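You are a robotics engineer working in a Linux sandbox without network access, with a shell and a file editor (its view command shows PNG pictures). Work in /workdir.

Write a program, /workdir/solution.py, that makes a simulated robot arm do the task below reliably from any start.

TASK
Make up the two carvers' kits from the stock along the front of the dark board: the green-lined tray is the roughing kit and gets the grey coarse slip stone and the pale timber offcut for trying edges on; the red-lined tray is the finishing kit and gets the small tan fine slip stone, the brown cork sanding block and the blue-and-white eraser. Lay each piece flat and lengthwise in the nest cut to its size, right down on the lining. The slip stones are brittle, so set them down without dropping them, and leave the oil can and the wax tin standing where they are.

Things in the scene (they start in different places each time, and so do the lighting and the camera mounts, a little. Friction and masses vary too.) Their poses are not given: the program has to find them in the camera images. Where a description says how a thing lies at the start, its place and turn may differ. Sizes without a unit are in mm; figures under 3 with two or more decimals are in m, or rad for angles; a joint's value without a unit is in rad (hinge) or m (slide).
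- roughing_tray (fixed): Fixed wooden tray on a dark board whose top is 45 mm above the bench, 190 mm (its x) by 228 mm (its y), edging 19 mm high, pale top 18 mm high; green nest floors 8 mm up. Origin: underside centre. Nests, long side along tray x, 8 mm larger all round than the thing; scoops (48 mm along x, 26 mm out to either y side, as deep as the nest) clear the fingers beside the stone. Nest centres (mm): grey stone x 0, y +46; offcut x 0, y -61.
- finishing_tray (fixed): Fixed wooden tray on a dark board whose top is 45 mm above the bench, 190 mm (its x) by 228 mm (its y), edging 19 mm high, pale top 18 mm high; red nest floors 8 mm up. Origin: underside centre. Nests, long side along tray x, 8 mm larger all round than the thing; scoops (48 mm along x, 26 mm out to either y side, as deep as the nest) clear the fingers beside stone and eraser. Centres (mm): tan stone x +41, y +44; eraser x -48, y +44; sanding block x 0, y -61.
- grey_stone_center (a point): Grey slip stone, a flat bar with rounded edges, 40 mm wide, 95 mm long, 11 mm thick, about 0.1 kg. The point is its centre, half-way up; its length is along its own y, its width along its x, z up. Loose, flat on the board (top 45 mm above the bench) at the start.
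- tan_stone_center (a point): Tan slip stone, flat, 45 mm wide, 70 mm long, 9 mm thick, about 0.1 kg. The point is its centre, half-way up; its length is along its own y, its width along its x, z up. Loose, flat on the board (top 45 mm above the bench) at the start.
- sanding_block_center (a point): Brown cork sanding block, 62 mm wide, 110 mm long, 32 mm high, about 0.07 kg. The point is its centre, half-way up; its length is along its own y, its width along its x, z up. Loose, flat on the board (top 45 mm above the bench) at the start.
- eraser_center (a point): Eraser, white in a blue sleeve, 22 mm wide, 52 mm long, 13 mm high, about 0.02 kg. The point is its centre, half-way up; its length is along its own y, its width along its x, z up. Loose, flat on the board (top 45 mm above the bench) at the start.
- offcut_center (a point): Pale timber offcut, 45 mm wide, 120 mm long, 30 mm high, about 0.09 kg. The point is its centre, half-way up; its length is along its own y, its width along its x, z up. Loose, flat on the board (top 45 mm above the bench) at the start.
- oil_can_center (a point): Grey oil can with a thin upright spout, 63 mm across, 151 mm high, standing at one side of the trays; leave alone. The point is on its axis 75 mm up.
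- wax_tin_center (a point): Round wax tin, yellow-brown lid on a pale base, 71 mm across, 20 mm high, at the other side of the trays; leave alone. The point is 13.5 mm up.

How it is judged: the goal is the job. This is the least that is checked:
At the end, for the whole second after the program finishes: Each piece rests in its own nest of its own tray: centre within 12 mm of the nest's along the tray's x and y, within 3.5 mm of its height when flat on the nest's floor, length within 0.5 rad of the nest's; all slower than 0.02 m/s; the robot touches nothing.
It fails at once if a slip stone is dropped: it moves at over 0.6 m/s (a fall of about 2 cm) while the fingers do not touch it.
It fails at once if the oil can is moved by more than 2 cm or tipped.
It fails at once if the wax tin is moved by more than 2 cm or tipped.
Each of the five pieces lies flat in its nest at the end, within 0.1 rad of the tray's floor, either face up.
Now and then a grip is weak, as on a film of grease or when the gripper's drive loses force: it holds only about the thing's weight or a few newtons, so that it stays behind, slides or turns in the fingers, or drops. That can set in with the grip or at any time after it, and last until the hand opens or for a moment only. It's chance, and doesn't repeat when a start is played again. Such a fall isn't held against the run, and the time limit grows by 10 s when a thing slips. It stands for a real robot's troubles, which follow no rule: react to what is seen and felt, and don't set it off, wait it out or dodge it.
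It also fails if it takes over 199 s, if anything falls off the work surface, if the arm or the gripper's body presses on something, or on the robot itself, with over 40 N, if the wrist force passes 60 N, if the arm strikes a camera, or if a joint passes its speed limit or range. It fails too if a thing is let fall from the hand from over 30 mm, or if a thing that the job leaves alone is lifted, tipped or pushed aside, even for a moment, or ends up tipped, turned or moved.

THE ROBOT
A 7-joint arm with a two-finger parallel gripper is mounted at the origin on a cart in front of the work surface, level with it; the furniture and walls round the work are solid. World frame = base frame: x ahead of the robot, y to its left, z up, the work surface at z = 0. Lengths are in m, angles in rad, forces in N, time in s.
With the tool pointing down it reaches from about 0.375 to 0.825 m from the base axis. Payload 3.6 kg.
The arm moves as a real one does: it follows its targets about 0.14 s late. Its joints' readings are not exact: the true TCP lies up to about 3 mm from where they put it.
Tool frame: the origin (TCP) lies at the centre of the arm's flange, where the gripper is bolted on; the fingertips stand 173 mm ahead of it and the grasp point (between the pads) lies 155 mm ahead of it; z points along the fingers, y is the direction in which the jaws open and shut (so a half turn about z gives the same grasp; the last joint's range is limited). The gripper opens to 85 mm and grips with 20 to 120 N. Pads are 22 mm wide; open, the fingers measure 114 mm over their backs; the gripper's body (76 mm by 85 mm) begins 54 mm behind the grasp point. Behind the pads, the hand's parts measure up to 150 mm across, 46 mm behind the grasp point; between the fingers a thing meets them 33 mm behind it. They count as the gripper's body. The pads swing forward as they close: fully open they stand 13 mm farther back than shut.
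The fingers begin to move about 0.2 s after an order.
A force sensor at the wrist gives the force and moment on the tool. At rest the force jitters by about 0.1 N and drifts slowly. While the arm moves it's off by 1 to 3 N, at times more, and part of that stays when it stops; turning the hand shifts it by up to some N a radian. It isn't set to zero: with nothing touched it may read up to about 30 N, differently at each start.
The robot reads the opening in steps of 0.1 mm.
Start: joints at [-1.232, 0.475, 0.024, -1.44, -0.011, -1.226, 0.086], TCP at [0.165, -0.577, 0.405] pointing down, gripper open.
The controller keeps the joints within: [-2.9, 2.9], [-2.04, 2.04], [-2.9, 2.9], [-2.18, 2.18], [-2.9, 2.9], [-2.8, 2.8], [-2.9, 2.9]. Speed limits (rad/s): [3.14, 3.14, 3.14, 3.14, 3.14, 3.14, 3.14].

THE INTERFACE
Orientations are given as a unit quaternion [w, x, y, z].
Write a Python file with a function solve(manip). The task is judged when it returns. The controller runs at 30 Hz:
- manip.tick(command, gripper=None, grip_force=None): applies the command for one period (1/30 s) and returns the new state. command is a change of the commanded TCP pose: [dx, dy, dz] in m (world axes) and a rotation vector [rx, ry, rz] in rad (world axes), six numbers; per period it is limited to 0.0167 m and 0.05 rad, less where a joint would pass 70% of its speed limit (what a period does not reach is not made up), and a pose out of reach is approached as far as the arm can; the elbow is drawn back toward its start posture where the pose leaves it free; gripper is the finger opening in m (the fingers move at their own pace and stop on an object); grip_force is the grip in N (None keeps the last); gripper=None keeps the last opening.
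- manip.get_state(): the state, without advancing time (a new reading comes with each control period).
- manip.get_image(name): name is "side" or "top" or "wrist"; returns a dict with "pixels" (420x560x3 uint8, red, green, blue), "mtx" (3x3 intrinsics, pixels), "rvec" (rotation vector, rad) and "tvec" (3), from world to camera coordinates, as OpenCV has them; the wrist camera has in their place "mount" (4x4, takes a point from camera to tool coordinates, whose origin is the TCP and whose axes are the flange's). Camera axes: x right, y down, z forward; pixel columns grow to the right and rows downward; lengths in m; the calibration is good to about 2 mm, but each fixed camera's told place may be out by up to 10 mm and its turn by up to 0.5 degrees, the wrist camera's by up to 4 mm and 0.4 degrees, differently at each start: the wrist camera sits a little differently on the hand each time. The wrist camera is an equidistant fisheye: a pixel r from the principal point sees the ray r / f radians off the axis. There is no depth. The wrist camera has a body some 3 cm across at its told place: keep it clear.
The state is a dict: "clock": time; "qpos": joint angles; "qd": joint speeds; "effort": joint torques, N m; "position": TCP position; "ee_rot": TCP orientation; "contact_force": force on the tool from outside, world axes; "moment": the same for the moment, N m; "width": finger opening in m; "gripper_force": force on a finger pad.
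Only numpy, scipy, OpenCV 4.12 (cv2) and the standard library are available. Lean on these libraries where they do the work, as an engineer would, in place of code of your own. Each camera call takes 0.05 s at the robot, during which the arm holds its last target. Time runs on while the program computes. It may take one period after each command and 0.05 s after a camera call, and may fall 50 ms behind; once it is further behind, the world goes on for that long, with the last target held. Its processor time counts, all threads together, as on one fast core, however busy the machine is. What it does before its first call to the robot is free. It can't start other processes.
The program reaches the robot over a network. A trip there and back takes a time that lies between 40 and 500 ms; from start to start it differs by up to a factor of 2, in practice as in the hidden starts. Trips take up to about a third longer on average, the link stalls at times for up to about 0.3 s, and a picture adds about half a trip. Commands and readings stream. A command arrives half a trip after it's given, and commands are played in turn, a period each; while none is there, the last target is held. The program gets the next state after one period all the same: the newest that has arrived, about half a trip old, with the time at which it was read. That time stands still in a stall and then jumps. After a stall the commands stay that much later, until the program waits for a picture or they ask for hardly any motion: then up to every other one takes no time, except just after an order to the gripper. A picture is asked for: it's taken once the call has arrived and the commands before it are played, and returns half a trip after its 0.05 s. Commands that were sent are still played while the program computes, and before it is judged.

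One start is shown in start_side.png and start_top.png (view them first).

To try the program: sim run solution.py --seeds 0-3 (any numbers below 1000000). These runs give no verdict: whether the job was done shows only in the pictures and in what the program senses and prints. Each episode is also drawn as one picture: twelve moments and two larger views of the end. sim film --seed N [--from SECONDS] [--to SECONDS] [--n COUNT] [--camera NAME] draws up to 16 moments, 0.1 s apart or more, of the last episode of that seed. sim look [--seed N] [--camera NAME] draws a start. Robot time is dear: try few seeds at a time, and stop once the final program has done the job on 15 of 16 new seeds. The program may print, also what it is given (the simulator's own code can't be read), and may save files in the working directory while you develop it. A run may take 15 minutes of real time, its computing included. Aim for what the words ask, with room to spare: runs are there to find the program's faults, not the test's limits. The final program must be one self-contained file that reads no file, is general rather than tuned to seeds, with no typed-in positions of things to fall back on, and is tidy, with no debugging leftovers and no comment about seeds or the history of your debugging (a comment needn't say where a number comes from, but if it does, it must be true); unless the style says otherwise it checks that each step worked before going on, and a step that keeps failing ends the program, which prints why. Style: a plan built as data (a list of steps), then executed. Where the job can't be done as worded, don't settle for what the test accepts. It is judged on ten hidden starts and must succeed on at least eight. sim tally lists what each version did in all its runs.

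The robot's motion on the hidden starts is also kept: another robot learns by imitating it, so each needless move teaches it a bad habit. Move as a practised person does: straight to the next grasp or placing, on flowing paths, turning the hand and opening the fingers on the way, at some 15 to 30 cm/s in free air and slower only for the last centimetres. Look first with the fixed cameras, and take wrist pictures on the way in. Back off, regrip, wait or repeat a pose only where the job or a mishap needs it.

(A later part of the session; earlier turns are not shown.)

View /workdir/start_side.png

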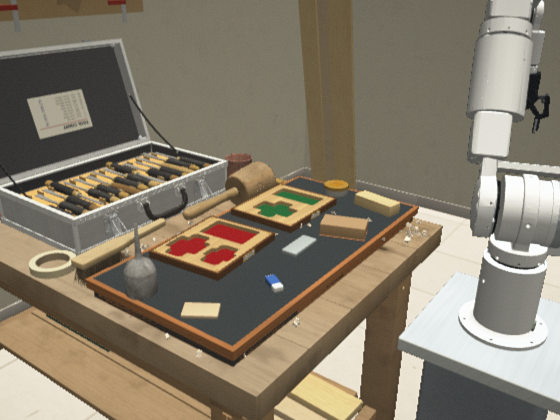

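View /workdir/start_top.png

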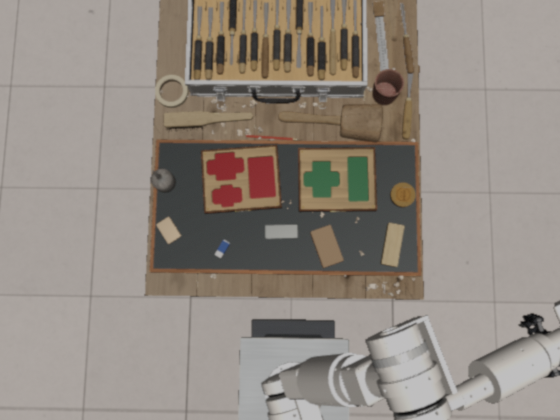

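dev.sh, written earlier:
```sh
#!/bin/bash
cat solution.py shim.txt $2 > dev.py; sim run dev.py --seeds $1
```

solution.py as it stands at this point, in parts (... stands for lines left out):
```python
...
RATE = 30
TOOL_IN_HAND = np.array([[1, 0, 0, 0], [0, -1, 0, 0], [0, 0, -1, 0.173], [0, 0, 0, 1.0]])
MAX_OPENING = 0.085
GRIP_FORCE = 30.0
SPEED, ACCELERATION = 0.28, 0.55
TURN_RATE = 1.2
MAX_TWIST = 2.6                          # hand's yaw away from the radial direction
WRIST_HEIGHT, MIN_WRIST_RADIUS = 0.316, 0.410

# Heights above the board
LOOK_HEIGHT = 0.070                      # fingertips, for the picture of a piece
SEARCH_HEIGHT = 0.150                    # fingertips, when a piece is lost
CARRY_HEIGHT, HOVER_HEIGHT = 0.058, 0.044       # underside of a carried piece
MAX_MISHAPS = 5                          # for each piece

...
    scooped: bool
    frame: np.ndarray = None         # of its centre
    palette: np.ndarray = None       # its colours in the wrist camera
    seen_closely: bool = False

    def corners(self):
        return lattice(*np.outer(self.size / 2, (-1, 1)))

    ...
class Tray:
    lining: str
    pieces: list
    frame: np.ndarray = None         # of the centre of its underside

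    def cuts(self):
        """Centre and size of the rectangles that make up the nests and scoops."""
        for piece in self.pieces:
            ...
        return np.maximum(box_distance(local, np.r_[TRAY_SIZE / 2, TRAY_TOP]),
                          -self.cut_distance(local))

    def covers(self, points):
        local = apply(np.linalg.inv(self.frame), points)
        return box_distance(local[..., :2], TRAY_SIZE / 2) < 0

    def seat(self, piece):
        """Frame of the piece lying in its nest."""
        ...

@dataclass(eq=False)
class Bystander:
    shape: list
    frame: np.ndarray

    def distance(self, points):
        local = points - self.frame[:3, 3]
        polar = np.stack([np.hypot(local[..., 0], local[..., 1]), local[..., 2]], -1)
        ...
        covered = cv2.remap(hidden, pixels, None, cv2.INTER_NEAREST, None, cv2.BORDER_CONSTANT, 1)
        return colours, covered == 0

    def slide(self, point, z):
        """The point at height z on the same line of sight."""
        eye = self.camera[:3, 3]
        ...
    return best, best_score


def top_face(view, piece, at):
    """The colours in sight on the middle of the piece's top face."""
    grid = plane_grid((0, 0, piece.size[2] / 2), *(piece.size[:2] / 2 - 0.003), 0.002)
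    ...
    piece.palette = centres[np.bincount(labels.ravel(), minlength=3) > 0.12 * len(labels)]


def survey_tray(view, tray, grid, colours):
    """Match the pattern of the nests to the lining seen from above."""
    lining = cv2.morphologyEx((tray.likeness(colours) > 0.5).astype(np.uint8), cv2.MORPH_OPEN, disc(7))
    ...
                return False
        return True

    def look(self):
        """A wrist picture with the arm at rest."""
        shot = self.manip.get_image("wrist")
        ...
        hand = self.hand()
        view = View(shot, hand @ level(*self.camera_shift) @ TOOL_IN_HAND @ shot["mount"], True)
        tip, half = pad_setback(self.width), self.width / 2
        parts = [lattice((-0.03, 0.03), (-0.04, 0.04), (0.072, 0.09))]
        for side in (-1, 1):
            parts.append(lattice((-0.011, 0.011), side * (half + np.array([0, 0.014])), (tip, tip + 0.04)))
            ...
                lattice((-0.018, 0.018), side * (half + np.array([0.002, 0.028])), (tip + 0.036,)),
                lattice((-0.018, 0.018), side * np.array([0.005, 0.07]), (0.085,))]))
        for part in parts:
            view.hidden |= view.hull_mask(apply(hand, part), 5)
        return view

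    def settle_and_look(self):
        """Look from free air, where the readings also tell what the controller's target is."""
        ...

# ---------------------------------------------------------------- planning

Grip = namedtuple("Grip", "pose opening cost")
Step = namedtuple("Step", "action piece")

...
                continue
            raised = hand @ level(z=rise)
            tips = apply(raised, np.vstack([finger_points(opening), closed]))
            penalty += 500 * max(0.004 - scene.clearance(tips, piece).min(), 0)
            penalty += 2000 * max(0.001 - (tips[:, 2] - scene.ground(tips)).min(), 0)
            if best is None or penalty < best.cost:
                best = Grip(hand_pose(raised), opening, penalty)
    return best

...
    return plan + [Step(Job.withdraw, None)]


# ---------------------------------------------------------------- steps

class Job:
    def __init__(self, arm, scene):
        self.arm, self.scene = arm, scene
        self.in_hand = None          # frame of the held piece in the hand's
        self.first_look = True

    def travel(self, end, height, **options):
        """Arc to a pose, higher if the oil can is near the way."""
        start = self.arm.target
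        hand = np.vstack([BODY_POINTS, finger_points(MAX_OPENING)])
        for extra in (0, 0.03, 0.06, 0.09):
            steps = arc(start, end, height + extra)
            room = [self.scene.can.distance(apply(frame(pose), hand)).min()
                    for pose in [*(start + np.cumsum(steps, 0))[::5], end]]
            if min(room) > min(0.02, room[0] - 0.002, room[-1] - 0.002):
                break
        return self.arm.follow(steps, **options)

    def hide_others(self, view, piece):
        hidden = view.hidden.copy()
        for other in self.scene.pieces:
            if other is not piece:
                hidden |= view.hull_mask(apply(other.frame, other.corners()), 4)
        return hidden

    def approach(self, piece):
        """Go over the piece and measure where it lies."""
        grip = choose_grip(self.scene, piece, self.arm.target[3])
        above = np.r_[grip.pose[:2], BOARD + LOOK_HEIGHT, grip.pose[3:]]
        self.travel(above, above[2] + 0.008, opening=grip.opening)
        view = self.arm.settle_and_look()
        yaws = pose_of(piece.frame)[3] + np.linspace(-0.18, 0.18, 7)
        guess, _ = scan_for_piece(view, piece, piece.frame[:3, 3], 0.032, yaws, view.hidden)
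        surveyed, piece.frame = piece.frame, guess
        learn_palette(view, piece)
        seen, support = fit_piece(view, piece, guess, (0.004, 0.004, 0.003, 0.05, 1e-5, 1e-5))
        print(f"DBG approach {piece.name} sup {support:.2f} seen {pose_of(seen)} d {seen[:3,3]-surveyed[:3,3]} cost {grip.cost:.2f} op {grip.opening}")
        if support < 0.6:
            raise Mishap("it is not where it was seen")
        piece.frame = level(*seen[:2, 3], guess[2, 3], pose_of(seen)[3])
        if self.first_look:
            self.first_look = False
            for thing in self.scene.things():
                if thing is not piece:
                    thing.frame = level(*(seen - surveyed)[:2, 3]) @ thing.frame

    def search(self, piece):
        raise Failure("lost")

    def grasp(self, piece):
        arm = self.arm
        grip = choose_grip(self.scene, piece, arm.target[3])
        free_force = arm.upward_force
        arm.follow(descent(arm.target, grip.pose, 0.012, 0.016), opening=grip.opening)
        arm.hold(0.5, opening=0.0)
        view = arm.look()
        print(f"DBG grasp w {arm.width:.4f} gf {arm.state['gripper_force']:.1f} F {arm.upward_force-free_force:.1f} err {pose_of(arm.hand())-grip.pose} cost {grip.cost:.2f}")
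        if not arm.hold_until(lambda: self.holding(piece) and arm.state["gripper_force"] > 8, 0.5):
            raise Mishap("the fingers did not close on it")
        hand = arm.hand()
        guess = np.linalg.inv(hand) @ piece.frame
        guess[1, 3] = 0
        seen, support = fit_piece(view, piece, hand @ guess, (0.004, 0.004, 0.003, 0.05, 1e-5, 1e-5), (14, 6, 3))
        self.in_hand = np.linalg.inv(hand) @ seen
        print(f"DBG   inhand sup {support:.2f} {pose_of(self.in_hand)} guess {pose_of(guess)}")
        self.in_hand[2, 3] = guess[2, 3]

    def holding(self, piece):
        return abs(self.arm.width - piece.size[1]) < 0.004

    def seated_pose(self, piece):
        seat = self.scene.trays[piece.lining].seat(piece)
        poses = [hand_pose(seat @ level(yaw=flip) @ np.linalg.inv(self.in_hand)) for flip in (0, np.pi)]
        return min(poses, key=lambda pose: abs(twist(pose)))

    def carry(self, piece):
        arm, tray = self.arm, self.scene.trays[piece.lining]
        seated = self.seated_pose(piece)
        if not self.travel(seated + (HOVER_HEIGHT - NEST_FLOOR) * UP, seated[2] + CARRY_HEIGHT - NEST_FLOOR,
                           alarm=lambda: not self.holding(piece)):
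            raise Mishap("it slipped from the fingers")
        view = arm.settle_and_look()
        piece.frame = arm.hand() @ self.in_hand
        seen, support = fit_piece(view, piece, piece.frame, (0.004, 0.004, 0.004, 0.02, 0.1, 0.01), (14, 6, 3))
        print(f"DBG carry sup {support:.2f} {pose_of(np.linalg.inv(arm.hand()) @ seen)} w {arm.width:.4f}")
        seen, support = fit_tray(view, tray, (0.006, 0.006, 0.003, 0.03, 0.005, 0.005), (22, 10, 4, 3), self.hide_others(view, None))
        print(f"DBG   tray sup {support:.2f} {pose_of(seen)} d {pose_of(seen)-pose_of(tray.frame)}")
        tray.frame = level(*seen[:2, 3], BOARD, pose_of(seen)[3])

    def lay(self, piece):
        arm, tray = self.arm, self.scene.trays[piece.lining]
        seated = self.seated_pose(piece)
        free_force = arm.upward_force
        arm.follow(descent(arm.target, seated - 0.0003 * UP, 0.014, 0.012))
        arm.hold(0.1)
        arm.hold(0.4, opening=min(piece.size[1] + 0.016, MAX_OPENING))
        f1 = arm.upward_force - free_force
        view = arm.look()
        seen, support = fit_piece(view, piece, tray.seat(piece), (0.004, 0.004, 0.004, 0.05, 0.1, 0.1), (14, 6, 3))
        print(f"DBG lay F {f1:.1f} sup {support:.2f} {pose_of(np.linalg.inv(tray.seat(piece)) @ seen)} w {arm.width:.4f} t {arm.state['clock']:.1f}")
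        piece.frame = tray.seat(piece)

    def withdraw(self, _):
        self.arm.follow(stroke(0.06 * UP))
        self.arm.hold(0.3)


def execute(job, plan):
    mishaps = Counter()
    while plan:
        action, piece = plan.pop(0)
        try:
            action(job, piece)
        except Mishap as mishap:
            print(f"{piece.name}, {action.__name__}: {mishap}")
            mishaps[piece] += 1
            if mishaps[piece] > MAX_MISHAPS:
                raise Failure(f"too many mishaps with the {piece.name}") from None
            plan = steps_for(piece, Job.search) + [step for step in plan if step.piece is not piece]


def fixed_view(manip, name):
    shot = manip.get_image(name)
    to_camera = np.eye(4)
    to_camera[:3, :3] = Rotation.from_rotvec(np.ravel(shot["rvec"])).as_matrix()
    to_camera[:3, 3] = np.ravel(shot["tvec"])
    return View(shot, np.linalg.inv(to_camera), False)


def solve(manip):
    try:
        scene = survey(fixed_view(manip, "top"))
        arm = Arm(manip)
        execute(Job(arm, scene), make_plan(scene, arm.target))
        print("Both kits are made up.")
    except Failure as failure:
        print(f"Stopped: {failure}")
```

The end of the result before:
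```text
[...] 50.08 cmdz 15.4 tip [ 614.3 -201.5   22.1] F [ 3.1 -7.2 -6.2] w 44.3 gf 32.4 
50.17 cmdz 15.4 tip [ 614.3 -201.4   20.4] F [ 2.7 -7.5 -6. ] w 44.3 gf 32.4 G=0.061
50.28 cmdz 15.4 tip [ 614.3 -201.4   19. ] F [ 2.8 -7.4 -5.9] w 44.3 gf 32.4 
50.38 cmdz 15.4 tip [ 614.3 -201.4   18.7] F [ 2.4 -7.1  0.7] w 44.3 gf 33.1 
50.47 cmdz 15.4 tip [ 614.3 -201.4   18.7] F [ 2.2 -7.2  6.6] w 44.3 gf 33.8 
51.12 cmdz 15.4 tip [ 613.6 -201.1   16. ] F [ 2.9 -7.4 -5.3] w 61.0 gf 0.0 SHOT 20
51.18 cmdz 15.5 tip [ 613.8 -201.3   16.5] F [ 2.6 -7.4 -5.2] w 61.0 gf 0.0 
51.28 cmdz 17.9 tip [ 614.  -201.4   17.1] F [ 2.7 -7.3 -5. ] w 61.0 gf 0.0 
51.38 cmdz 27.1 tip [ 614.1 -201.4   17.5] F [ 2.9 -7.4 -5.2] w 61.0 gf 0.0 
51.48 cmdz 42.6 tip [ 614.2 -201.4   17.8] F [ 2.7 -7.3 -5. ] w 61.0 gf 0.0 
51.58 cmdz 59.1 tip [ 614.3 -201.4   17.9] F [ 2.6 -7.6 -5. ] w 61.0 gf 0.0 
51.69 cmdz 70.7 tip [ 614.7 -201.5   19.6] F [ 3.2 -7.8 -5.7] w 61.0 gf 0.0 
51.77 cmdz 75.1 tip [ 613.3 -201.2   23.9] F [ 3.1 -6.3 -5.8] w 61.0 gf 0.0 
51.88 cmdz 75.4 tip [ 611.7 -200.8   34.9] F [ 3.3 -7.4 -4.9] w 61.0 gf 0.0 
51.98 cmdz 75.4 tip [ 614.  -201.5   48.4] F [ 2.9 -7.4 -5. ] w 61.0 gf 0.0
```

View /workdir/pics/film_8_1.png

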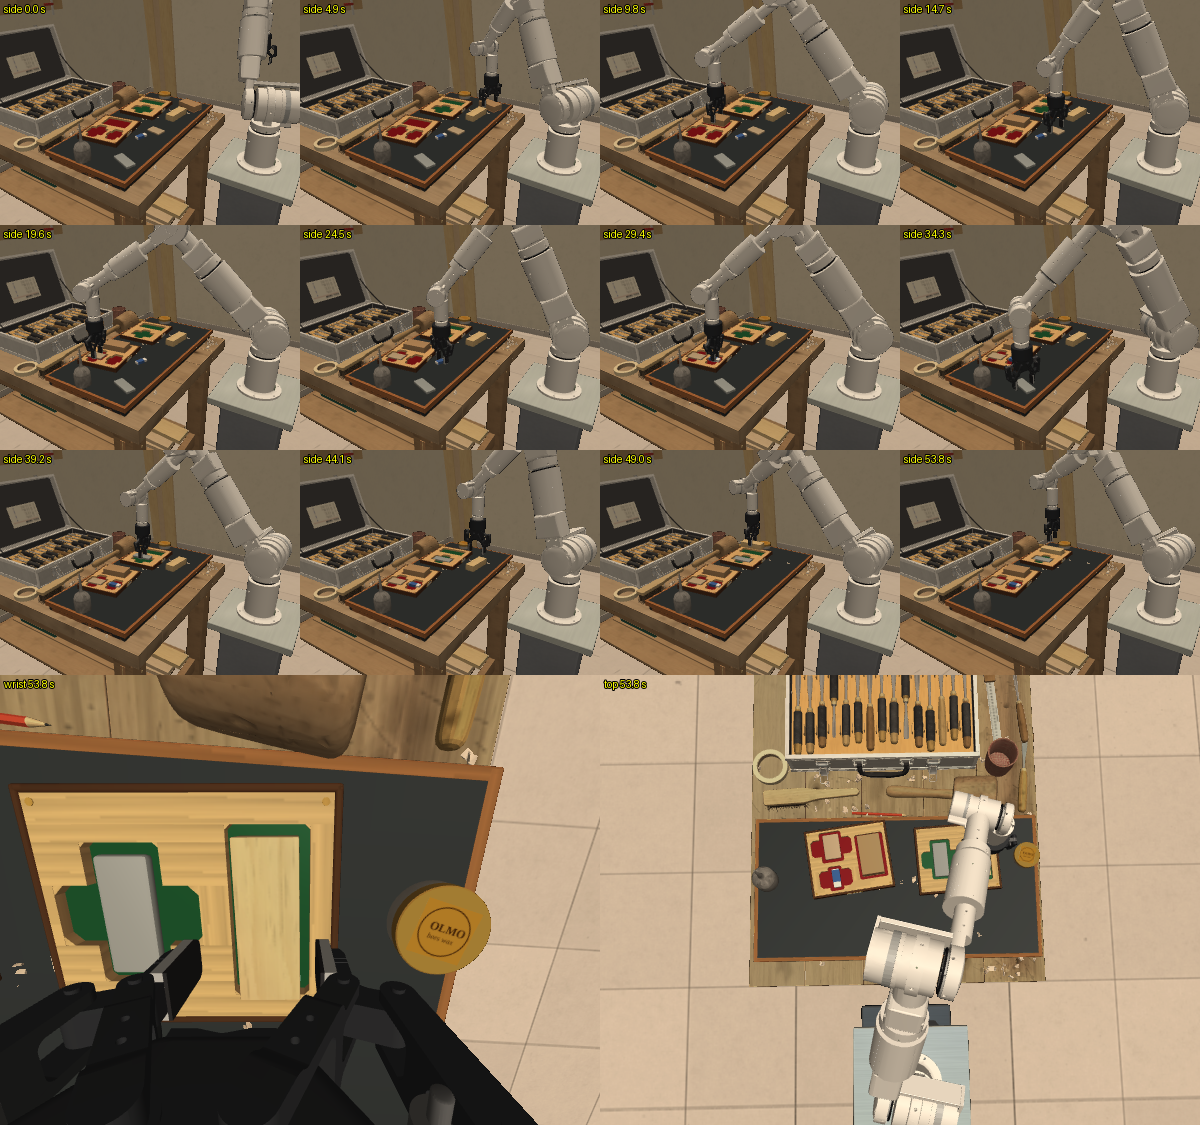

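```bash
cd /workdir; cat > edit.py <<'E'
s=open('solution.py').read()
a=s.index('# ---------------------------------------------------------------- steps'); b=s.index('def fixed_view')
new='''# ---------------------------------------------------------------- steps

class Job:
    """The steps of the plan.  Each raises Mishap if it finds that it has not worked."""

    def __init__(self, arm, scene):
        self.arm, self.scene = arm, scene
        self.in_hand = None              # frame of the held piece in the hand's
        self.in_hand_seen = None         # the same as the camera saw it at the grasp
        self.camera_notes = ([], [], [])     # measured errors of the camera's place, per axis
        self.mishaps = Counter()

    def travel(self, end, height, **options):
        """Arc to a pose, higher if the oil can is near the way."""
        start = self.arm.target
        hand = np.vstack([BODY_POINTS, finger_points(MAX_OPENING)])
        for extra in (0, 0.03, 0.06, 0.09):
            steps = arc(start, end, height + extra)
            room = [self.scene.can.distance(apply(frame(pose), hand)).min()
                    for pose in [*(start + np.cumsum(steps, 0))[::5], end]]
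            if min(room) > min(0.02, room[0] - 0.002, room[-1] - 0.002):
                break
        return self.arm.follow(steps, **options)

    def hide_pieces(self, view, but=None):
        hidden = view.hidden.copy()
        for piece in self.scene.pieces:
            if piece is not but:
                hidden |= view.hull_mask(apply(piece.frame, piece.corners()), 4)
        return hidden

    def note_camera_error(self, axis, error):
        self.camera_notes[axis].append(self.arm.camera_shift[axis] - error)

    def recalibrate(self):
        self.arm.camera_shift = np.array([np.median(notes or 0.0) for notes in self.camera_notes])

    def measure_tray(self, view, tray, but=None):
        """Bring the tray's place up to date; False if too little of it is in sight."""
        seen, support = fit_tray(view, tray, (0.006, 0.006, 0.003, 0.03, 0.005, 0.005),
                                 (22, 10, 4, 3), self.hide_pieces(view, but))
        print(f"DBG   tray sup {support:.2f} d {pose_of(seen)-pose_of(tray.frame)}")
        if support < 0.5:
            return False
        self.note_camera_error(2, seen[2, 3] - BOARD)
        moved = level(*seen[:2, 3], BOARD, pose_of(seen)[3]) @ np.linalg.inv(tray.frame)
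        for thing in [tray, *(piece for piece in tray.pieces if piece.laid)]:
            thing.frame = moved @ thing.frame
        tray.seen_closely = True
        return True

    def holding(self, piece):
        return abs(self.arm.width - piece.size[1]) < 0.004

    def seated(self, piece):
        """Whether the piece lies flat on the floor of its nest."""
        seat = self.scene.trays[piece.lining].seat(piece)
        offset = np.linalg.inv(seat) @ piece.frame
        overhang = np.abs(apply(offset, piece.corners())[:, :2]) - piece.size[:2] / 2 - NEST_GAP
        return overhang.max() < 0.001 and abs(offset[2, 3]) < 0.006 and tilt(offset) < 0.09

    def approach(self, piece):
        """Go over the piece and measure where it lies."""
        self.recalibrate()
        grip = choose_grip(self.scene, piece, self.arm.target[3])
        above = np.r_[grip.pose[:2], BOARD + LOOK_HEIGHT, grip.pose[3:]]
        self.travel(above, above[2] + 0.008, opening=grip.opening)
        view = self.arm.settle_and_look()
        surveyed = piece.frame
        yaws = pose_of(surveyed)[3] + np.linspace(-0.18, 0.18, 7)
        guess, _ = scan_for_piece(view, piece, surveyed[:3, 3], 0.032, yaws, view.hidden)
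        piece.palette = palette_of(view, piece, guess)
        seen, support = fit_piece(view, piece, guess, (0.004, 0.004, 0.003, 0.05, 1e-5, 1e-5))
        print(f"DBG approach {piece.name} sup {support:.2f} seen {pose_of(seen)} d {seen[:3,3]-surveyed[:3,3]} cost {grip.cost:.2f} op {grip.opening} pal {piece.palette.ravel()}")
        if support < 0.6:
            piece.palette = None
            raise Mishap("it is not where it was seen")
        piece.frame = level(*seen[:2, 3], surveyed[2, 3], pose_of(seen)[3])
        piece.seen_closely = True
        for thing in self.scene.things():        # the top camera's error is much the same for all
            if not thing.seen_closely:
                thing.frame = level(*(seen - surveyed)[:2, 3]) @ thing.frame

    def search(self, piece):
        """Find a piece that is not where it should be, looking from ever higher up."""
        arm = self.arm
        self.recalibrate()
        last_seen = piece.frame[:3, 3]
        for height, span in SEARCHES:
            above = hand_pose(within_reach(level(*last_seen[:2], BOARD + height, arm.target[3])))
            self.travel(above, above[2], opening=MAX_OPENING)
            arm.hold_until(lambda: arm.width > MAX_OPENING - 0.003, 1.0)
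            view = arm.settle_and_look()
            for tray in self.scene.trays.values():
                if tray.covers(last_seen, margin=0.03):
                    self.measure_tray(view, tray, but=piece)
            found = find_piece(view, self.scene, piece, last_seen, span, self.hide_pieces(view, piece))
            if found is not None:
                piece.frame, piece.seen_closely = found, True
                piece.laid = self.seated(piece)
                print(f"DBG found {pose_of(found)} laid {piece.laid}")
                return
        raise Failure(f"the {piece.name} cannot be found lying on a face")

    def grasp(self, piece):
        """Come down round the piece and close on it."""
        arm = self.arm
        sink = 0.0015 if self.mishaps[piece] > 1 else 0.0      # after slip upon slip, bite deeper
        grip = choose_grip(self.scene, piece, arm.target[3])
        if grip.room < -0.002:
            raise Failure(f"there is no room for the hand at the {piece.name}")
        free_force = arm.upward_force
        if grip.room < 0.003 or piece.frame[2, 3] > BOARD + piece.size[2] / 2 + 0.001:
            steps, limit = descent(arm.target, grip.pose - sink * UP, 0.02, 0.007), 7
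        else:
            steps, limit = descent(arm.target, grip.pose - sink * UP, 0.012, 0.016), 12
        arm.step(opening=grip.opening)
        if not arm.follow(steps, lambda: arm.upward_force > free_force + limit, brake=0):
            arm.back_off()
            raise Mishap("a finger came down on something")
        for _ in range(3):
            arm.hold(0.45, opening=0.0)
            view = arm.look()
            firm = arm.hold_until(lambda: arm.state["gripper_force"] > GRIP_FORCE / 2, 0.5)
            print(f"DBG grasp w {arm.width:.4f} gf {arm.state['gripper_force']:.1f} F {arm.upward_force-free_force:.1f} err {pose_of(arm.hand())-grip.pose} cost {grip.cost:.2f} room {grip.room:.4f}")
            if firm and self.holding(piece):
                break
            on_piece = self.holding(piece)
            arm.hold(0.3 + (grip.opening - arm.width) / FINGER_SPEED, opening=grip.opening)
            if not on_piece:
                raise Mishap("the fingers did not close on it")
            print(f"{piece.name}: the grip feels weak, gripping again")
        else:
            raise Mishap("the grip stays weak")
        hand = arm.hand()
        expected = pose_of(np.linalg.inv(hand) @ piece.frame)
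        expected[[1, 3, 5]] = 0, np.pi * round(expected[3] / np.pi), 0      # the pads square it up
        seen, support = fit_piece(view, piece, hand @ frame(expected),
                                  (0.004, 0.004, 0.003, 0.03, 0.02, 0.005), (14, 6, 3))
        self.in_hand = frame(expected)
        self.in_hand_seen = np.linalg.inv(hand) @ seen if support > 0.6 else frame(expected)
        print(f"DBG   inhand sup {support:.2f} {pose_of(self.in_hand_seen)} exp {expected}")
        if support > 0.6:
            self.in_hand[:2, 3] = self.in_hand_seen[:2, 3]
            self.note_camera_error(1, self.in_hand[1, 3])

    def seating_pose(self, piece):
        """The hand's pose that has the held piece in its nest."""
        tray = self.scene.trays[piece.lining]
        hands = [tray.seat(piece) @ level(yaw=flip) @ np.linalg.inv(self.in_hand) for flip in (0, np.pi)]
        pose = min(map(hand_pose, hands), key=lambda pose: abs(twist(pose)))
        pose[4] = np.clip(pose[4], -MAX_PITCH, MAX_PITCH)
        pose[:3] = tray.seat(piece)[:3, 3] - frame(pose)[:3, :3] @ self.in_hand[:3, 3]
        tips = apply(frame(pose), finger_points(piece.size[1]))
        beneath = BOARD + (NEST_FLOOR if piece.scooped else TRAY_TOP)
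        return pose + max(beneath - tips[:, 2].min(), 0) * UP

    def check_hold(self, piece, reason):
        """If the piece has left the fingers, note where, and make sure that they are empty."""
        arm = self.arm
        if self.holding(piece):
            return
        piece.frame = self.lost_at @ self.in_hand
        if not arm.hold_until(lambda: arm.width < 0.004 or arm.state["gripper_force"] < 2, 0.4):
            self.put_down(piece)
        raise Mishap(reason)

    def put_down(self, piece):
        """Feel the way down with a piece that hangs askew, and let it go."""
        arm = self.arm
        free_force = arm.upward_force
        depth = arm.target[2] - self.scene.ground(arm.target[:3]) - 0.002
        arm.follow(stroke(-depth * UP, 0.01), lambda: arm.upward_force > free_force + 4, brake=0)
        arm.back_off()
        arm.hold(0.6, opening=min(arm.width + 0.02, MAX_OPENING))
        piece.frame = arm.hand() @ self.in_hand

    def slipped(self, piece):
        self.lost_at = self.arm.hand()
        return not self.holding(piece)

    def carry(self, piece):
        """Take the piece over its nest; measure the nest, and how the piece sits in the hand."""
        arm, tray = self.arm, self.scene.trays[piece.lining]
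        seating = self.seating_pose(piece)
        over_nest = self.travel(seating + (HOVER_HEIGHT - NEST_FLOOR) * UP,
                                seating[2] + CARRY_HEIGHT - NEST_FLOOR, alarm=lambda: self.slipped(piece))
        view = arm.settle_and_look() if over_nest else None
        self.check_hold(piece, "it slipped from the fingers")
        if view is None:
            return self.carry(piece)
        hand = arm.hand()
        seen = fit_held_piece(view, piece, hand, self.in_hand_seen)
        if seen is None:
            print(f"{piece.name}: not made out in the hand")
        else:
            slip = seen @ np.linalg.inv(self.in_hand_seen)
            moved = seen[:3, 3] - self.in_hand_seen[:3, 3]
            print(f"DBG carry moved {moved} tilt {tilt(slip):.3f} w {arm.width:.4f}")
            if np.linalg.norm(moved) > 0.0025 or tilt(slip) > 0.07:
                print(f"{piece.name}: it has shifted in the fingers, allowing for that")
                self.in_hand[:3, :3] = slip[:3, :3] @ self.in_hand[:3, :3]
                self.in_hand[:3, 3] += moved
                self.in_hand_seen = seen
        piece.frame = hand @ self.in_hand
        if not (self.measure_tray(view, tray) or self.measure_tray(arm.look(), tray)):
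            self.put_down(piece)
            raise Mishap("its nest cannot be made out")

    def lay(self, piece):
        """Lower the piece on to the lining, let go, and see that it lies in the nest."""
        arm, tray = self.arm, self.scene.trays[piece.lining]
        free_force = arm.upward_force
        if not arm.follow(descent(arm.target, self.seating_pose(piece), 0.014, 0.012), brake=0,
                          alarm=lambda: self.slipped(piece) or arm.upward_force > free_force + 10):
            print(f"DBG lay alarm F {arm.upward_force-free_force:.1f} left {arm.hand()[2,3]-self.seating_pose(piece)[2]:.4f}")
            arm.back_off()
            self.check_hold(piece, "it slipped from the fingers")
        opening = min(piece.size[1] + 0.016, MAX_OPENING)
        arm.hold(0.45, opening=opening)
        f1 = arm.upward_force - free_force
        view = arm.look()
        if not arm.hold_until(lambda: arm.width > opening - 0.004, 1.0):
            raise Failure("the fingers do not open")
        piece.frame, support = fit_piece(view, piece, tray.seat(piece),
                                         (0.004, 0.004, 0.003, 0.05, 0.05, 0.02), (14, 6, 3))
        print(f"DBG lay F {f1:.1f} sup {support:.2f} {pose_of(np.linalg.inv(tray.seat(piece)) @ piece.frame)} w {arm.width:.4f} t {arm.state['clock']:.1f}")
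        piece.laid = support > 0.5 and self.seated(piece)
        if not piece.laid:
            raise Mishap("it does not seem to lie in its nest")

    def withdraw(self, _):
        """Lift the hand clear of the last piece."""
        self.arm.follow(stroke(max(BOARD + LOOK_HEIGHT - self.arm.target[2], 0) * UP))


def execute(job, plan):
    """Work through the plan; after a mishap, the piece's steps begin anew with a search."""
    while plan:
        action, piece = plan.pop(0)
        if piece and piece.laid:
            continue
        try:
            action(job, piece)
        except Mishap as mishap:
            print(f"{piece.name}, {action.__name__}: {mishap}")
            print("DBG t", job.arm.state["clock"], pose_of(piece.frame))
            job.mishaps[piece] += 1
            if job.mishaps[piece] > MAX_MISHAPS:
                raise Failure(f"too many mishaps with the {piece.name}") from None
            plan = steps_for(piece, Job.search) + [step for step in plan if step.piece is not piece]


'''
s=s[:a]+new+s[b:]
def rep(a,b):
    global s
    assert s.count(a)==1,(a,s.count(a)); s=s.replace(a,b)
rep("GRIP_FORCE = 30.0\n","GRIP_FORCE = 25.0\nFINGER_SPEED = 0.14\n")
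rep("WRIST_HEIGHT, MIN","MAX_PITCH = 0.45\nWRIST_HEIGHT, MIN")
rep("SEARCH_HEIGHT = 0.150                    # fingertips, when a piece is lost\n","SEARCHES = [(0.11, 0.08), (0.17, 0.15), (0.24, 0.24)]    # fingertips, and how far to scan\n")
rep("    seen_closely: bool = False\n","    seen_closely: bool = False\n    laid: bool = False\n")
rep("# of the centre of its underside\n","# of the centre of its underside\n    seen_closely: bool = False\n")
rep("    shape: list\n    frame: np.ndarray\n","    shape: list\n    frame: np.ndarray\n    seen_closely: bool = False\n")
rep("def covers(self, points):","def covers(self, points, margin=0.0):")
rep("TRAY_SIZE / 2) < 0\n","TRAY_SIZE / 2) < margin\n")
rep("lattice((-0.03, 0.03), (-0.04, 0.04), (0.072, 0.09))","lattice((-0.024, 0.024), (-0.04, 0.04), (0.088, 0.1))")
rep("""            view.hidden |= view.hull_mask(apply(hand, part), 5)
""","""            view.hidden |= view.hull_mask(apply(hand, part), 5)
        view.even_exposure()
""")
rep("""    def slide(self""",'''    def even_exposure(self):
        """Scale the picture so that the dark board always has the same brightness."""
        colours = self.pixels[::4, ::4][self.hidden[::4, ::4] == 0]
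        brightness = colours.max(-1)
        board = brightness[(np.ptp(colours, axis=-1) < 0.25 * brightness) & (brightness < 120)]
        if len(board) > 150:
            self.pixels *= np.clip(65 / np.median(board), 0.6, 1.6)

    def slide(self''')
rep("""    def look(self):""",'''    def back_off(self):
        """Undo the descent that was commanded after the moment of the newest reading."""
        self.follow(stroke((self.hand()[2, 3] + 0.0005 - self.target[2]) * UP))

    def look(self):''')
a=s.index("def top_face"); b=s.index("def survey_tray")
s=s[:a]+'''def palette_of(view, piece, at):
    """The main shades of the piece's top face."""
    grid = plane_grid((0, 0, piece.size[2] / 2), *(piece.size[:2] / 2 - 0.003), 0.002)
    colours, in_sight = view.read(view.project(apply(at, grid)))
    if in_sight.sum() < 20:
        return None
    cv2.setRNGSeed(0)
    _, labels, centres = cv2.kmeans(shade(colours[in_sight]), 3, None,
                                    (cv2.TERM_CRITERIA_MAX_ITER, 10, 0), 1, cv2.KMEANS_PP_CENTERS)
    return centres[np.bincount(labels.ravel(), minlength=3) > 0.12 * len(labels)]


def fit_held_piece(view, piece, hand, in_hand):
    """The piece's frame in the hand's: between the pads it can slide, and pitch."""
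    best, best_support = None, 0.45
    for pitch, drop in product((0, 0.25, -0.25, 0.5, -0.5, 0.8, -0.8), (0, 0.006)):
        guess = frame([0, 0, -drop, 0, pitch, 0]) @ in_hand
        seen, support = fit_piece(view, piece, hand @ guess,
                                  (0.004, 0.0005, 0.004, 0.005, 0.1, 0.003), (12, 5, 3))
        if support > best_support:
            best, best_support = np.linalg.inv(hand) @ seen, support + 0.05
        if support > 0.8:
            break
    return best


def find_piece(view, scene, piece, near, span, hidden):
    """Frame of a piece lying somewhere near a point, perhaps aslant; None if it is not seen."""
    height = piece.size[2]
    if piece.palette is None:
        for tray in scene.trays.values():
            hidden = hidden | view.hull_mask(apply(tray.frame, lattice(*np.outer(TRAY_SIZE / 2, (-1, 1)), (0, TRAY_TOP))), 2)
    centre = np.r_[near[:2], BOARD + NEST_FLOOR + height / 2]
    rough, score = scan_for_piece(view, piece, centre, span, np.arange(0, np.pi, 0.1), hidden)
    if piece.palette is None:
        piece.palette = palette_of(view, piece, rough)
    fits = []
    for rest in (0, NEST_FLOOR, TRAY_TOP, 0.032):
        guess = rough.copy()
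        guess[:3, 3] = view.slide(rough[:3, 3] + (0, 0, height / 2), BOARD + rest + height) - (0, 0, height / 2)
        fits.append(fit_piece(view, piece, guess, (0.006, 0.006, 0.008, 0.1, 0.2, 0.2), (12, 6, 4, 3)))
    seen, support = max(fits, key=lambda fit: fit[1])
    print(f"DBG find score {score:.2f}", [round(f[1], 2) for f in fits], pose_of(seen))
    if support < 0.55 or score < 0.15:
        return None
    for rest in (0, NEST_FLOOR, TRAY_TOP):
        flat = level(*seen[:2, 3], BOARD + rest + height / 2, pose_of(seen)[3])
        if tilt(seen) < 0.08 and abs(seen[2, 3] - flat[2, 3]) < 0.0045:
            seen, _ = fit_piece(view, piece, flat, (0.004, 0.004, 0.001, 0.05, 1e-5, 1e-5), (5, 3))
            return level(*seen[:2, 3], flat[2, 3], pose_of(seen)[3])
    corners = apply(seen, piece.corners())
    return level(z=max((scene.ground(corners) - corners[:, 2]).max(), 0)) @ seen


'''+s[b:]
rep('"pose opening cost"','"pose opening room cost"')
rep("""            penalty += 500 * max(0.004 - scene.clearance(tips, piece).min(), 0)
""","""            room = scene.clearance(tips, piece).min()
            penalty += 500 * max(0.004 - room, 0)
""")
rep("Grip(hand_pose(raised), opening, penalty)","Grip(hand_pose(raised), opening, min(room, body_room), penalty)")
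open('solution.py','w').write(s)
E
python3 edit.py; ./dev.sh 2-5 | tee log1.txt | cut -c1-230
```

```text
seed 2: ran (53.03 s, 0.12 s of it while the program computed)
  peaks (forces smoothed over 0.04 s; joint_speed as a share of its limit): {'wrist_N': 13.27, 'joint_speed': 0.39}
  printed:
    DBG approach eraser sup 1.00 seen [ 0.4436 -0.2804  0.0464 -1.4972 -0.     -0.    ] d [-0.0085 -0.0017 -0.0051] cost 0.48 op 0.046 pal [ 0.0015 -0.0042  5.4339 -0.4652  0.4859  4.7973]
    DBG grasp w 0.0216 gf 1.4 F -0.1 err [ 0.      0.0002 -0.0004 -0.      0.001   0.0003] cost 0.41 room 0.0441
    eraser: the grip feels weak, gripping again
    DBG grasp w 0.0207 gf 25.1 F 0.3 err [ 0.0003  0.0002 -0.0001  0.0001  0.0007  0.0008] cost 0.41 room 0.0441
    DBG   inhand sup 1.00 [-0.0001  0.0001  0.0021 -0.006   0.0015 -0.0002] exp [ 0.0001  0.      0.0046  0.     -0.0007  0.    ]
    DBG carry moved [-0.0004  0.0001 -0.0006] tilt 0.008 w 0.0207
    DBG   tray sup 0.99 d [-0.0047 -0.0023 -0.0033  0.0042  0.0003  0.0011]
    DBG lay F 7.1 sup 1.00 [-0.0004  0.0003 -0.0037  0.0051 -0.0185 -0.0034] w 0.0379 t 12.4
    DBG approach grey stone sup 0.88 seen [ 0.3995  0.1661  0.0463  1.2415  0.     -0.    ] d [-0.0031 -0.0073 -0.0042] cost 0.75 op 0.064 pal [-0.0129 -0.0334  5.1549 -0.0121 -0.0336  5.2116 -0.0134 -0.0332  5.0988]
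    DBG grasp w 0.0393 gf 25.7 F 0.5 err [ 0.0004  0.0003 -0.0001 -0.0007 -0.0005 -0.0004] cost 0.34 room 0.0360
    DBG   inhand sup 1.00 [ 0.002   0.0006  0.0017 -0.0049  0.0068 -0.0002] exp [-0.0004  0.      0.0052  0.      0.0005  0.    ]
    DBG carry moved [-0.0016 -0.     -0.0005] tilt 0.008 w 0.0393
    DBG   tray sup 0.99 d [-0.0002  0.002  -0.      0.0037  0.0024 -0.0019]
    DBG lay F 3.8 sup 1.00 [-0.0016  0.0001 -0.004  -0.0068  0.0056 -0.0041] w 0.0560 t 22.3
    DBG approach offcut sup 1.00 seen [0.4284 0.3032 0.0605 1.3673 0.     0.    ] d [0.0022 0.0006 0.0005] cost 0.74 op 0.069 pal [ 0.0845 -0.3337  5.3146  0.1218 -0.3907  5.2539  0.0999 -0.3657  5.2865]
    DBG grasp w 0.0444 gf 26.6 F -0.9 err [-0.0003 -0.0001 -0.0006 -0.0002  0.0008  0.0008] cost 0.37 room 0.0134
    DBG   inhand sup 1.00 [ 0.0018 -0.0002  0.0054 -0.0089 -0.005   0.    ] exp [ 0.0001  0.      0.0039  0.     -0.0008  0.    ]
    DBG carry moved [-0.0004 -0.     -0.0003] tilt 0.007 w 0.0444
    DBG   tray sup 0.99 d [-0.0011  0.0023 -0.0012  0.0037  0.0021  0.0013]
    DBG lay F 3.7 sup 1.00 [ 0.     -0.0002  0.0025 -0.0038 -0.0106  0.0026] w 0.0610 t 32.2
    DBG approach sanding block sup 0.98 seen [ 0.4279  0.0454  0.0599  0.5629  0.     -0.    ] d [-0.0023  0.0021 -0.0011] cost 0.33 op 0.085 pal [ 0.2102 -0.3591  5.0937  0.2296 -0.3809  5.0651]
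    DBG grasp w 0.0620 gf 29.6 F 5.3 err [-0.0001  0.0001 -0.0006  0.0002 -0.0013 -0.0011] cost 0.21 room 0.0458
    DBG   inhand sup 1.00 [ 0.0007  0.0002  0.0073 -0.0041  0.0022 -0.0001] exp [-0.      0.      0.0083  0.      0.0013  0.    ]
    DBG carry moved [ 0.0001  0.     -0.0005] tilt 0.007 w 0.0620
    DBG   tray sup 0.97 d [ 0.0004  0.0009 -0.0007  0.0033  0.0016  0.0027]
    DBG lay F 7.3 sup 1.00 [-0.0005  0.     -0.002  -0.0033  0.0002 -0.0021] w 0.0780 t 41.6
    DBG approach tan stone sup 0.98 seen [ 0.4215 -0.1741  0.0465  0.6684  0.     -0.    ] d [ 0.0009  0.0001 -0.003 ] cost 0.47 op 0.069 pal [ 0.077  -0.2209  5.2758  0.058  -0.1897  5.319   0.0911 -0.2419  5.2335]
    DBG grasp w 0.0441 gf 26.8 F 2.2 err [-0.0013  0.0001 -0.001  -0.0005  0.0016  0.0013] cost 0.24 room 0.0291
    DBG   inhand sup 1.00 [ 0.002   0.0003  0.0033 -0.0087 -0.0007 -0.0003] exp [ 0.0009  0.      0.0058  0.     -0.0016  0.    ]
    DBG carry moved [-0.0003 -0.     -0.0002] tilt 0.017 w 0.0441
    DBG   tray sup 1.00 d [-0.0005 -0.0019 -0.0001 -0.0041 -0.0005 -0.    ]
    DBG lay F 11.0 sup 1.00 [-0.0008 -0.0003 -0.0033 -0.0091  0.009  -0.0029] w 0.0610 t 50.7
    Both kits are made up.
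    /workdir/d/r_002_300.pkl
seed 3: ran (59.03 s, 0.2 s of it while the program computed)
  peaks (forces smoothed over 0.04 s; joint_speed as a share of its limit): {'wrist_N': 17.73, 'joint_speed': 0.34}
  printed:
    DBG approach sanding block sup 1.00 seen [ 0.4086 -0.2092  0.0578 -1.4448  0.     -0.    ] d [-0.0008  0.0095 -0.0032] cost 0.50 op 0.085 pal [ 0.2489 -0.4048  4.9148  0.2508 -0.3992  4.8957  0.2472 -0.4092  4.8978]
    DBG grasp w 0.0621 gf 21.4 F -0.6 err [-0.0002  0.0004 -0.0003  0.0011  0.0001  0.0007] cost 0.45 room 0.0412
    DBG   inhand sup 1.00 [ 0.0007  0.0007  0.006   0.0009  0.0038 -0.0001] exp [ 0.0004  0.      0.008   0.     -0.0001  0.    ]
    sanding block, carry: it slipped from the fingers
    DBG t 6.525 [ 0.4092 -0.211   0.0856 -1.4454  0.0017 -0.0017]
    DBG find score 0.87 [np.float64(1.0), np.float64(1.0), np.float64(1.0), np.float64(1.0)] [ 0.4087 -0.2095  0.0584  1.6955 -0.0141 -0.0025]
    DBG found [ 0.4088 -0.2097  0.061   1.6959  0.      0.    ] laid False
    DBG grasp w 0.0620 gf 30.6 F 9.2 err [ 0.0003 -0.0013  0.0003 -0.0025 -0.0004  0.0011] cost 0.60 room 0.0411
    DBG   inhand sup 1.00 [-0.0015 -0.      0.0057 -3.1402 -0.004   0.0001] exp [-0.0014  0.      0.0074 -3.1416 -0.0004  0.    ]
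    DBG carry moved [ 0.0002 -0.0003  0.0004] tilt 0.008 w 0.0620
    DBG   tray sup 0.88 d [-0.0017 -0.0024 -0.0017  0.0011  0.0019  0.0034]
    DBG lay F 0.4 sup 0.98 [ 0.0005  0.0004 -0.0006 -0.0032 -0.0138  0.0045] w 0.0780 t 17.0
    DBG approach eraser sup 1.00 seen [ 0.4414 -0.0571  0.0498  0.999  -0.     -0.    ] d [-0.     -0.0018 -0.0017] cost 0.59 op 0.046 pal [-0.4288  0.4473  4.857   0.0057 -0.0186  5.4616]
    DBG grasp w 0.0207 gf 25.4 F -0.2 err [ 0.0001  0.0002 -0.0005  0.0003  0.0001  0.0004] cost 0.29 room 0.0176
    DBG   inhand sup 1.00 [ 0.0015 -0.0001  0.0048  0.0127 -0.0014 -0.    ] exp [-0.0003  0.      0.005   0.     -0.0001  0.    ]
    DBG carry moved [-0.     -0.0001 -0.0003] tilt 0.023 w 0.0207
    DBG   tray sup 0.91 d [0.0025 0.0025 0.0011 0.0087 0.0002 0.0041]
    DBG lay F 5.3 sup 1.00 [ 0.0001  0.0001 -0.0001  0.0134 -0.0104 -0.001 ] w 0.0379 t 26.4
    DBG approach grey stone sup 1.00 seen [ 0.4245  0.065   0.0482  0.5382  0.     -0.    ] d [ 0.0001  0.0001 -0.0023] cost 0.29 op 0.064 pal [-0.0207 -0.0375  5.2734 -0.0154 -0.033   5.2902 -0.0219 -0.0395  5.2911]
    DBG grasp w 0.0393 gf 26.6 F 6.7 err [-0.0007 -0.0001 -0.0008  0.0009  0.0002 -0.    ] cost 0.15 room 0.0105
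    DBG   inhand sup 1.00 [ 0.0012  0.0005  0.0028  0.0015  0.0074 -0.0002] exp [ 0.0006  0.      0.0059  0.     -0.0002  0.    ]
    DBG carry moved [-0.0001 -0.     -0.0001] tilt 0.004 w 0.0393
    DBG   tray sup 0.96 d [ 0.0018 -0.0016  0.      0.0039  0.0032  0.0035]
    DBG lay F 4.6 sup 1.00 [-0.     -0.     -0.0038  0.0007  0.0146 -0.0029] w 0.0560 t 35.9
    DBG approach offcut sup 1.00 seen [ 0.4062  0.1828  0.0611  1.451  -0.      0.    ] d [0.0005 0.0006 0.0011] cost 0.85 op 0.069 pal [ 0.1245 -0.4148  5.2908  0.095  -0.3913  5.3425  0.1062 -0.4083  5.321 ]
    DBG grasp w 0.0444 gf 26.9 F -0.8 err [-0.0001 -0.0001 -0.0009 -0.0001  0.0008  0.0007] cost 0.43 room 0.0446
    DBG   inhand sup 1.00 [ 0.0013 -0.0002  0.0062 -0.001  -0.0026  0.0001] exp [ 0.0001  0.      0.0042  0.     -0.0008  0.    ]
    DBG carry moved [-0.0001 -0.     -0.0005] tilt 0.002 w 0.0444
    DBG   tray sup 0.86 d [-0.0011  0.0022 -0.0008  0.0032  0.002   0.002 ]
    DBG lay F 11.4 sup 1.00 [ 0.0001 -0.0004  0.0027  0.0023  0.0041  0.0022] w 0.0610 t 46.2
    DBG approach tan stone sup 1.00 seen [ 0.4236  0.3425  0.045   1.171   0.     -0.    ] d [ 0.0003 -0.0024 -0.0045] cost 0.67 op 0.069 pal [ 0.0912 -0.2467  5.1407  0.0819 -0.2407  5.1597]
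    DBG grasp w 0.0441 gf 26.5 F -1.3 err [-0.0008 -0.0005 -0.0009 -0.0002  0.0022  0.0011] cost 0.33 room 0.0272
    DBG   inhand sup 1.00 [ 0.0032  0.0004  0.0032 -0.0083  0.0002 -0.0002] exp [ 0.0008  0.      0.0057  0.     -0.0022  0.    ]
    DBG carry moved [-0.0003  0.0001 -0.0004] tilt 0.015 w 0.0441
    DBG   tray sup 1.00 d [-0.0003 -0.0014 -0.0001 -0.0043  0.0001  0.0046]
    DBG lay F 5.8 sup 1.00 [-0.0006 -0.0002 -0.0028 -0.007   0.0078 -0.0037] w 0.0610 t 56.6
    Both kits are made up.
    /workdir/d/r_003_301.pkl
seed 4: ran (48.98 s, 0.14 s of it while the program computed)
  peaks (forces smoothed over 0.04 s; joint_speed as a share of its limit): {'wrist_N': 10.27, 'joint_speed': 0.3}
  printed:
    DBG approach offcut sup 1.00 seen [ 0.4387 -0.2509  0.0556 -0.8045 -0.      0.    ] d [ 0.0091 -0.0091 -0.0044] cost 0.38 op 0.069 pal [ 0.081  -0.3251  5.0666  0.0912 -0.3397  5.0444  0.0757 -0.3089  5.0828]
    DBG grasp w 0.0444 gf 27.3 F -1.1 err [ 0.0008 -0.      0.0002  0.0001 -0.0006  0.001 ] cost 0.24 room 0.0339
    DBG   inhand sup 1.00 [ 0.0014  0.0005 -0.0006  0.002   0.0053 -0.0002] exp [-0.0006  0.      0.0031  0.      0.0006  0.    ]
    DBG carry moved [-0.0001  0.     -0.0008] tilt 0.000 w 0.0444
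    DBG   tray sup 0.99 d [-0.0025  0.0047 -0.0062  0.0193  0.0009  0.0028]
    DBG lay F 2.5 sup 0.84 [-0.0002  0.0001 -0.002   0.0017  0.0162 -0.0018] w 0.0610 t 10.5
    DBG approach grey stone sup 1.00 seen [ 0.3871  0.1727  0.0474  0.9633  0.     -0.    ] d [-0.0039  0.0018 -0.0031] cost 0.57 op 0.064 pal [-0.0056 -0.025   5.2418 -0.0053 -0.0241  5.2503 -0.0054 -0.0263  5.2335]
    DBG grasp w 0.0393 gf 25.5 F -0.2 err [ 0.0003  0.0001 -0.0005 -0.0004 -0.0006  0.0008] cost 0.29 room 0.0728
    DBG   inhand sup 1.00 [ 0.002   0.0008  0.0027  0.0037  0.0057 -0.0002] exp [-0.0002  0.      0.0056  0.      0.0006  0.    ]
    DBG carry moved [-0.0001 -0.     -0.0008] tilt 0.000 w 0.0393
    DBG   tray sup 0.94 d [ 0.0013 -0.001  -0.0001  0.0018  0.0034  0.0005]
    DBG lay F 1.4 sup 1.00 [ 0.      0.0003 -0.0038  0.0058  0.0097 -0.004 ] w 0.0560 t 19.4
    DBG approach eraser sup 1.00 seen [ 0.412   0.307   0.0508  0.8498 -0.     -0.    ] d [ 0.0008  0.0025 -0.0007] cost 0.47 op 0.046 pal [-0.0006 -0.0019  5.2681 -0.4378  0.4992  4.6019]
    DBG grasp w 0.0208 gf 25.1 F -0.3 err [-0.0005  0.0001 -0.001   0.0005  0.0015  0.0008] cost 0.27 room 0.0569
    DBG   inhand sup 1.00 [ 0.0018  0.0001  0.0053  0.0007 -0.001  -0.    ] exp [ 0.0003  0.      0.0055  0.     -0.0015  0.    ]
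    DBG carry moved [-0.0001 -0.      0.0001] tilt 0.003 w 0.0208
    DBG   tray sup 0.96 d [ 0.0046 -0.0014  0.0011  0.0197 -0.0005  0.0018]
    DBG lay F 2.2 sup 0.96 [-0.0003 -0.     -0.0007  0.0173 -0.0137 -0.0016] w 0.0379 t 28.8
    DBG approach sanding block sup 1.00 seen [ 0.421   0.0012  0.0602 -0.0116  0.     -0.    ] d [ 0.0016 -0.0027 -0.0008] cost 0.03 op 0.085 pal [ 0.2156 -0.3337  4.9339  0.2177 -0.3298  4.9321  0.2166 -0.3338  4.9286]
    DBG grasp w 0.0620 gf 30.6 F 9.1 err [ 0.0005  0.0003 -0.0005  0.0001 -0.0013  0.0004] cost 0.01 room 0.0105
    DBG   inhand sup 1.00 [ 0.0004 -0.0001  0.0077  0.0027  0.004  -0.    ] exp [-0.0005  0.      0.0082  0.      0.0013  0.    ]
    DBG carry moved [-0.0002  0.0001  0.0001] tilt 0.009 w 0.0620
    DBG   tray sup 0.94 d [-0.0022 -0.0002  0.0003 -0.0019  0.0015  0.0028]
    DBG lay F 3.6 sup 0.94 [-0.0002  0.0001 -0.0014  0.0026  0.007  -0.0001] w 0.0780 t 37.9
    DBG approach tan stone sup 1.00 seen [ 0.4365 -0.08    0.0466 -0.1125  0.     -0.    ] d [ 0.0001 -0.0002 -0.0029] cost 0.09 op 0.069 pal [ 0.054  -0.2004  5.2603  0.0605 -0.2106  5.2498]
    DBG grasp w 0.0441 gf 26.3 F 4.3 err [ 0.0004 -0.0002 -0.0005 -0.0005 -0.0019  0.0002] cost 0.04 room 0.0605
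    DBG   inhand sup 1.00 [ 0.0004  0.0002  0.003   0.0005  0.0027 -0.0002] exp [-0.0004  0.      0.0053  0.      0.0019  0.    ]
    DBG carry moved [-0.      0.0001 -0.0013] tilt 0.022 w 0.0441
    DBG   tray sup 0.95 d [ 0.0008 -0.0033 -0.0003 -0.0024  0.0005  0.003 ]
    DBG lay F 1.2 sup 1.00 [-0.0003 -0.0001 -0.0031  0.0025  0.0103 -0.0016] w 0.0610 t 46.6
    Both kits are made up.
    /workdir/d/r_001_303.pkl
seed 5: ran (65.48 s, 0.23 s of it while the program computed)
  peaks (forces smoothed over 0.04 s; joint_speed as a share of its limit): {'wrist_N': 13.19, 'joint_speed': 0.47}
  printed:
    DBG approach grey stone sup 1.00 seen [ 0.4365 -0.222   0.0435 -0.0713  0.     -0.    ] d [ 0.0037 -0.0029 -0.007 ] cost 0.42 op 0.064 pal [-0.0003 -0.0331  5.2205 -0.0002 -0.0322  5.2283  0.0002 -0.0305  5.2368]
    DBG grasp w 0.0391 gf 26.1 F -0.5 err [ 0.0004  0.0002  0.     -0.0002 -0.0006  0.0003] cost 0.06 room 0.0393
    DBG   inhand sup 1.00 [-0.0003  0.0001 -0.0024  0.0012  0.0076 -0.0005] exp [-0.0004  0.      0.0051  0.      0.0006  0.    ]
    DBG carry moved [-0.0006  0.     -0.0048] tilt 0.009 w 0.0387
    grey stone: it has shifted in the fingers, allowing for that
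    DBG   tray sup 1.00 d [-0.0003  0.002  -0.0045  0.0083  0.0037  0.0006]
    DBG lay F -0.2 sup 1.00 [ 0.0009  0.     -0.0077  0.0002  0.0193 -0.0073] w 0.0560 t 11.1
    grey stone, lay: it does not seem to lie in its nest
    DBG t 11.0667 [ 0.6014 -0.0627  0.0508  0.1133  0.0193 -0.0073]
    DBG   tray sup 0.98 d [0.0002 0.     0.0005 0.0007 0.003  0.0003]
    DBG find score 0.84 [np.float64(1.0), np.float64(1.0), np.float64(1.0), np.float64(1.0)] [ 0.6005 -0.063   0.053   0.1144  0.0529 -0.0184]
    DBG found [ 0.6005 -0.0629  0.0505  0.1094  0.      0.    ] laid False
    DBG grasp w 0.0393 gf 32.2 F 12.5 err [ 0.0008 -0.0003  0.0007  0.0001 -0.0023 -0.001 ] cost 7.34 room 0.0074
    DBG   inhand sup 1.00 [-0.0005  0.0003  0.003  -0.0042  0.0001  0.0002] exp [-0.0007  0.     -0.0006  0.      0.0023  0.    ]
    DBG carry moved [-0.0001 -0.     -0.    ] tilt 0.005 w 0.0393
    DBG   tray sup 1.00 d [0.0001 0.0002 0.0004 0.0002 0.0035 0.0007]
    DBG lay F -0.2 sup 1.00 [ 0.0002 -0.0003 -0.0038 -0.0022  0.0111 -0.0048] w 0.0560 t 19.6
    DBG approach eraser sup 1.00 seen [ 0.4283 -0.1121  0.0501 -0.7833 -0.     -0.    ] d [-0.0017 -0.0008 -0.0014] cost 0.41 op 0.046 pal [-0.0076  0.0091  5.2888 -0.5012  0.5459  4.6088]
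    DBG grasp w 0.0216 gf 1.2 F 0.1 err [ 0.0003 -0.0003 -0.0003 -0.0008 -0.0008  0.0004] cost 0.21 room 0.0408
    eraser: the grip feels weak, gripping again
    DBG grasp w 0.0207 gf 25.7 F 5.6 err [ 0.0002 -0.0002 -0.0004  0.0002 -0.0002 -0.0007] cost 0.21 room 0.0408
    DBG   inhand sup 1.00 [ 0.0006 -0.0008  0.0042  0.009  -0.0003 -0.0001] exp [-0.0003  0.      0.0049  0.      0.0002  0.    ]
    DBG carry moved [ 0.0003 -0.0004  0.0009] tilt 0.019 w 0.0207
    DBG   tray sup 1.00 d [ 0.0009  0.0024  0.0004  0.012  -0.0001  0.0002]
    DBG lay F 0.0 sup 1.00 [ 0.0009 -0.001   0.0018  0.0067 -0.0194  0.0005] w 0.0379 t 31.9
    DBG approach tan stone sup 1.00 seen [ 0.4315  0.181   0.0462 -1.262   0.     -0.    ] d [-0.0016  0.0008 -0.0033] cost 0.66 op 0.069 pal [ 0.0474 -0.2081  5.2288  0.0383 -0.1905  5.2436  0.0282 -0.1705  5.2572]
    DBG grasp w 0.0441 gf 27.1 F 12.2 err [ 0.0007 -0.0004 -0.0003 -0.0005 -0.0009  0.0002] cost 0.34 room 0.0426
    DBG   inhand sup 1.00 [-0.0015 -0.0002  0.0023  0.0002  0.004  -0.0002] exp [-0.0005  0.      0.0051  0.      0.0009  0.    ]
    DBG carry moved [-0.0001  0.0001 -0.0012] tilt 0.016 w 0.0441
    DBG   tray sup 0.97 d [-0.0012 -0.0017 -0.0011 -0.0023  0.0018 -0.0006]
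    DBG lay F 0.4 sup 1.00 [ 0.0004 -0.0005 -0.0035 -0.0022  0.0045 -0.003 ] w 0.0610 t 42.2
    DBG approach sanding block sup 0.99 seen [ 0.3986  0.3333  0.059   1.5032 -0.      0.    ] d [-0.     -0.0022 -0.002 ] cost 0.90 op 0.085 pal [ 0.1945 -0.2977  4.8953  0.1978 -0.2942  4.894   0.197  -0.2996  4.8923]
    DBG grasp w 0.0620 gf 29.4 F 9.4 err [ 0.0008 -0.0006 -0.0013  0.0005 -0.0014 -0.    ] cost 0.45 room 0.0494
    DBG   inhand sup 1.00 [-0.0036 -0.0002  0.0079 -3.1408 -0.0009  0.0001] exp [-0.0005  0.      0.009   3.1416 -0.0014  0.    ]
    DBG carry moved [-0.0003  0.      0.    ] tilt 0.007 w 0.0620
    DBG   tray sup 0.88 d [-0.0007  0.0045 -0.0017  0.0059  0.0012  0.0032]
    DBG lay F 1.9 sup 0.87 [ 0.0005 -0.0022  0.0002 -0.0004  0.0046  0.0015] w 0.0780 t 52.9
    DBG approach offcut sup 1.00 seen [0.4146 0.0722 0.063  0.0667 0.     0.    ] d [0.0028 0.0034 0.003 ] cost 0.08 op 0.069 pal [ 0.0509 -0.2467  5.0813  0.0429 -0.2255  5.0992  0.0594 -0.2686  5.0613]
    DBG grasp w 0.0444 gf 28.1 F 4.0 err [-0.0006 -0.0012 -0.0007 -0.0023  0.0011 -0.0004] cost 0.02 room 0.0759
    DBG   inhand sup 1.00 [ 0.0009 -0.0004  0.0058 -0.0061 -0.0026  0.0001] exp [ 0.0007  0.      0.004   0.     -0.0011  0.    ]
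    DBG carry moved [-0.0005  0.0001  0.0001] tilt 0.025 w 0.0444
    DBG   tray sup 0.82 d [-0.0003  0.0009 -0.0008  0.0013  0.0023  0.0024]
    DBG lay F -0.0 sup 1.00 [-0.0001 -0.0009  0.0012 -0.0063  0.0033  0.0009] w 0.0610 t 63.1
    Both kits are made up.
    /workdir/d/r_004_304.pkl
seed 2 drawn, picture: /workdir/pics/film_12_2.png
seed 3 drawn, picture: /workdir/pics/film_12_3.png
seed 4 drawn, picture: /workdir/pics/film_12_4.png
seed 5 drawn, picture: /workdir/pics/film_12_5.png
4 run
```

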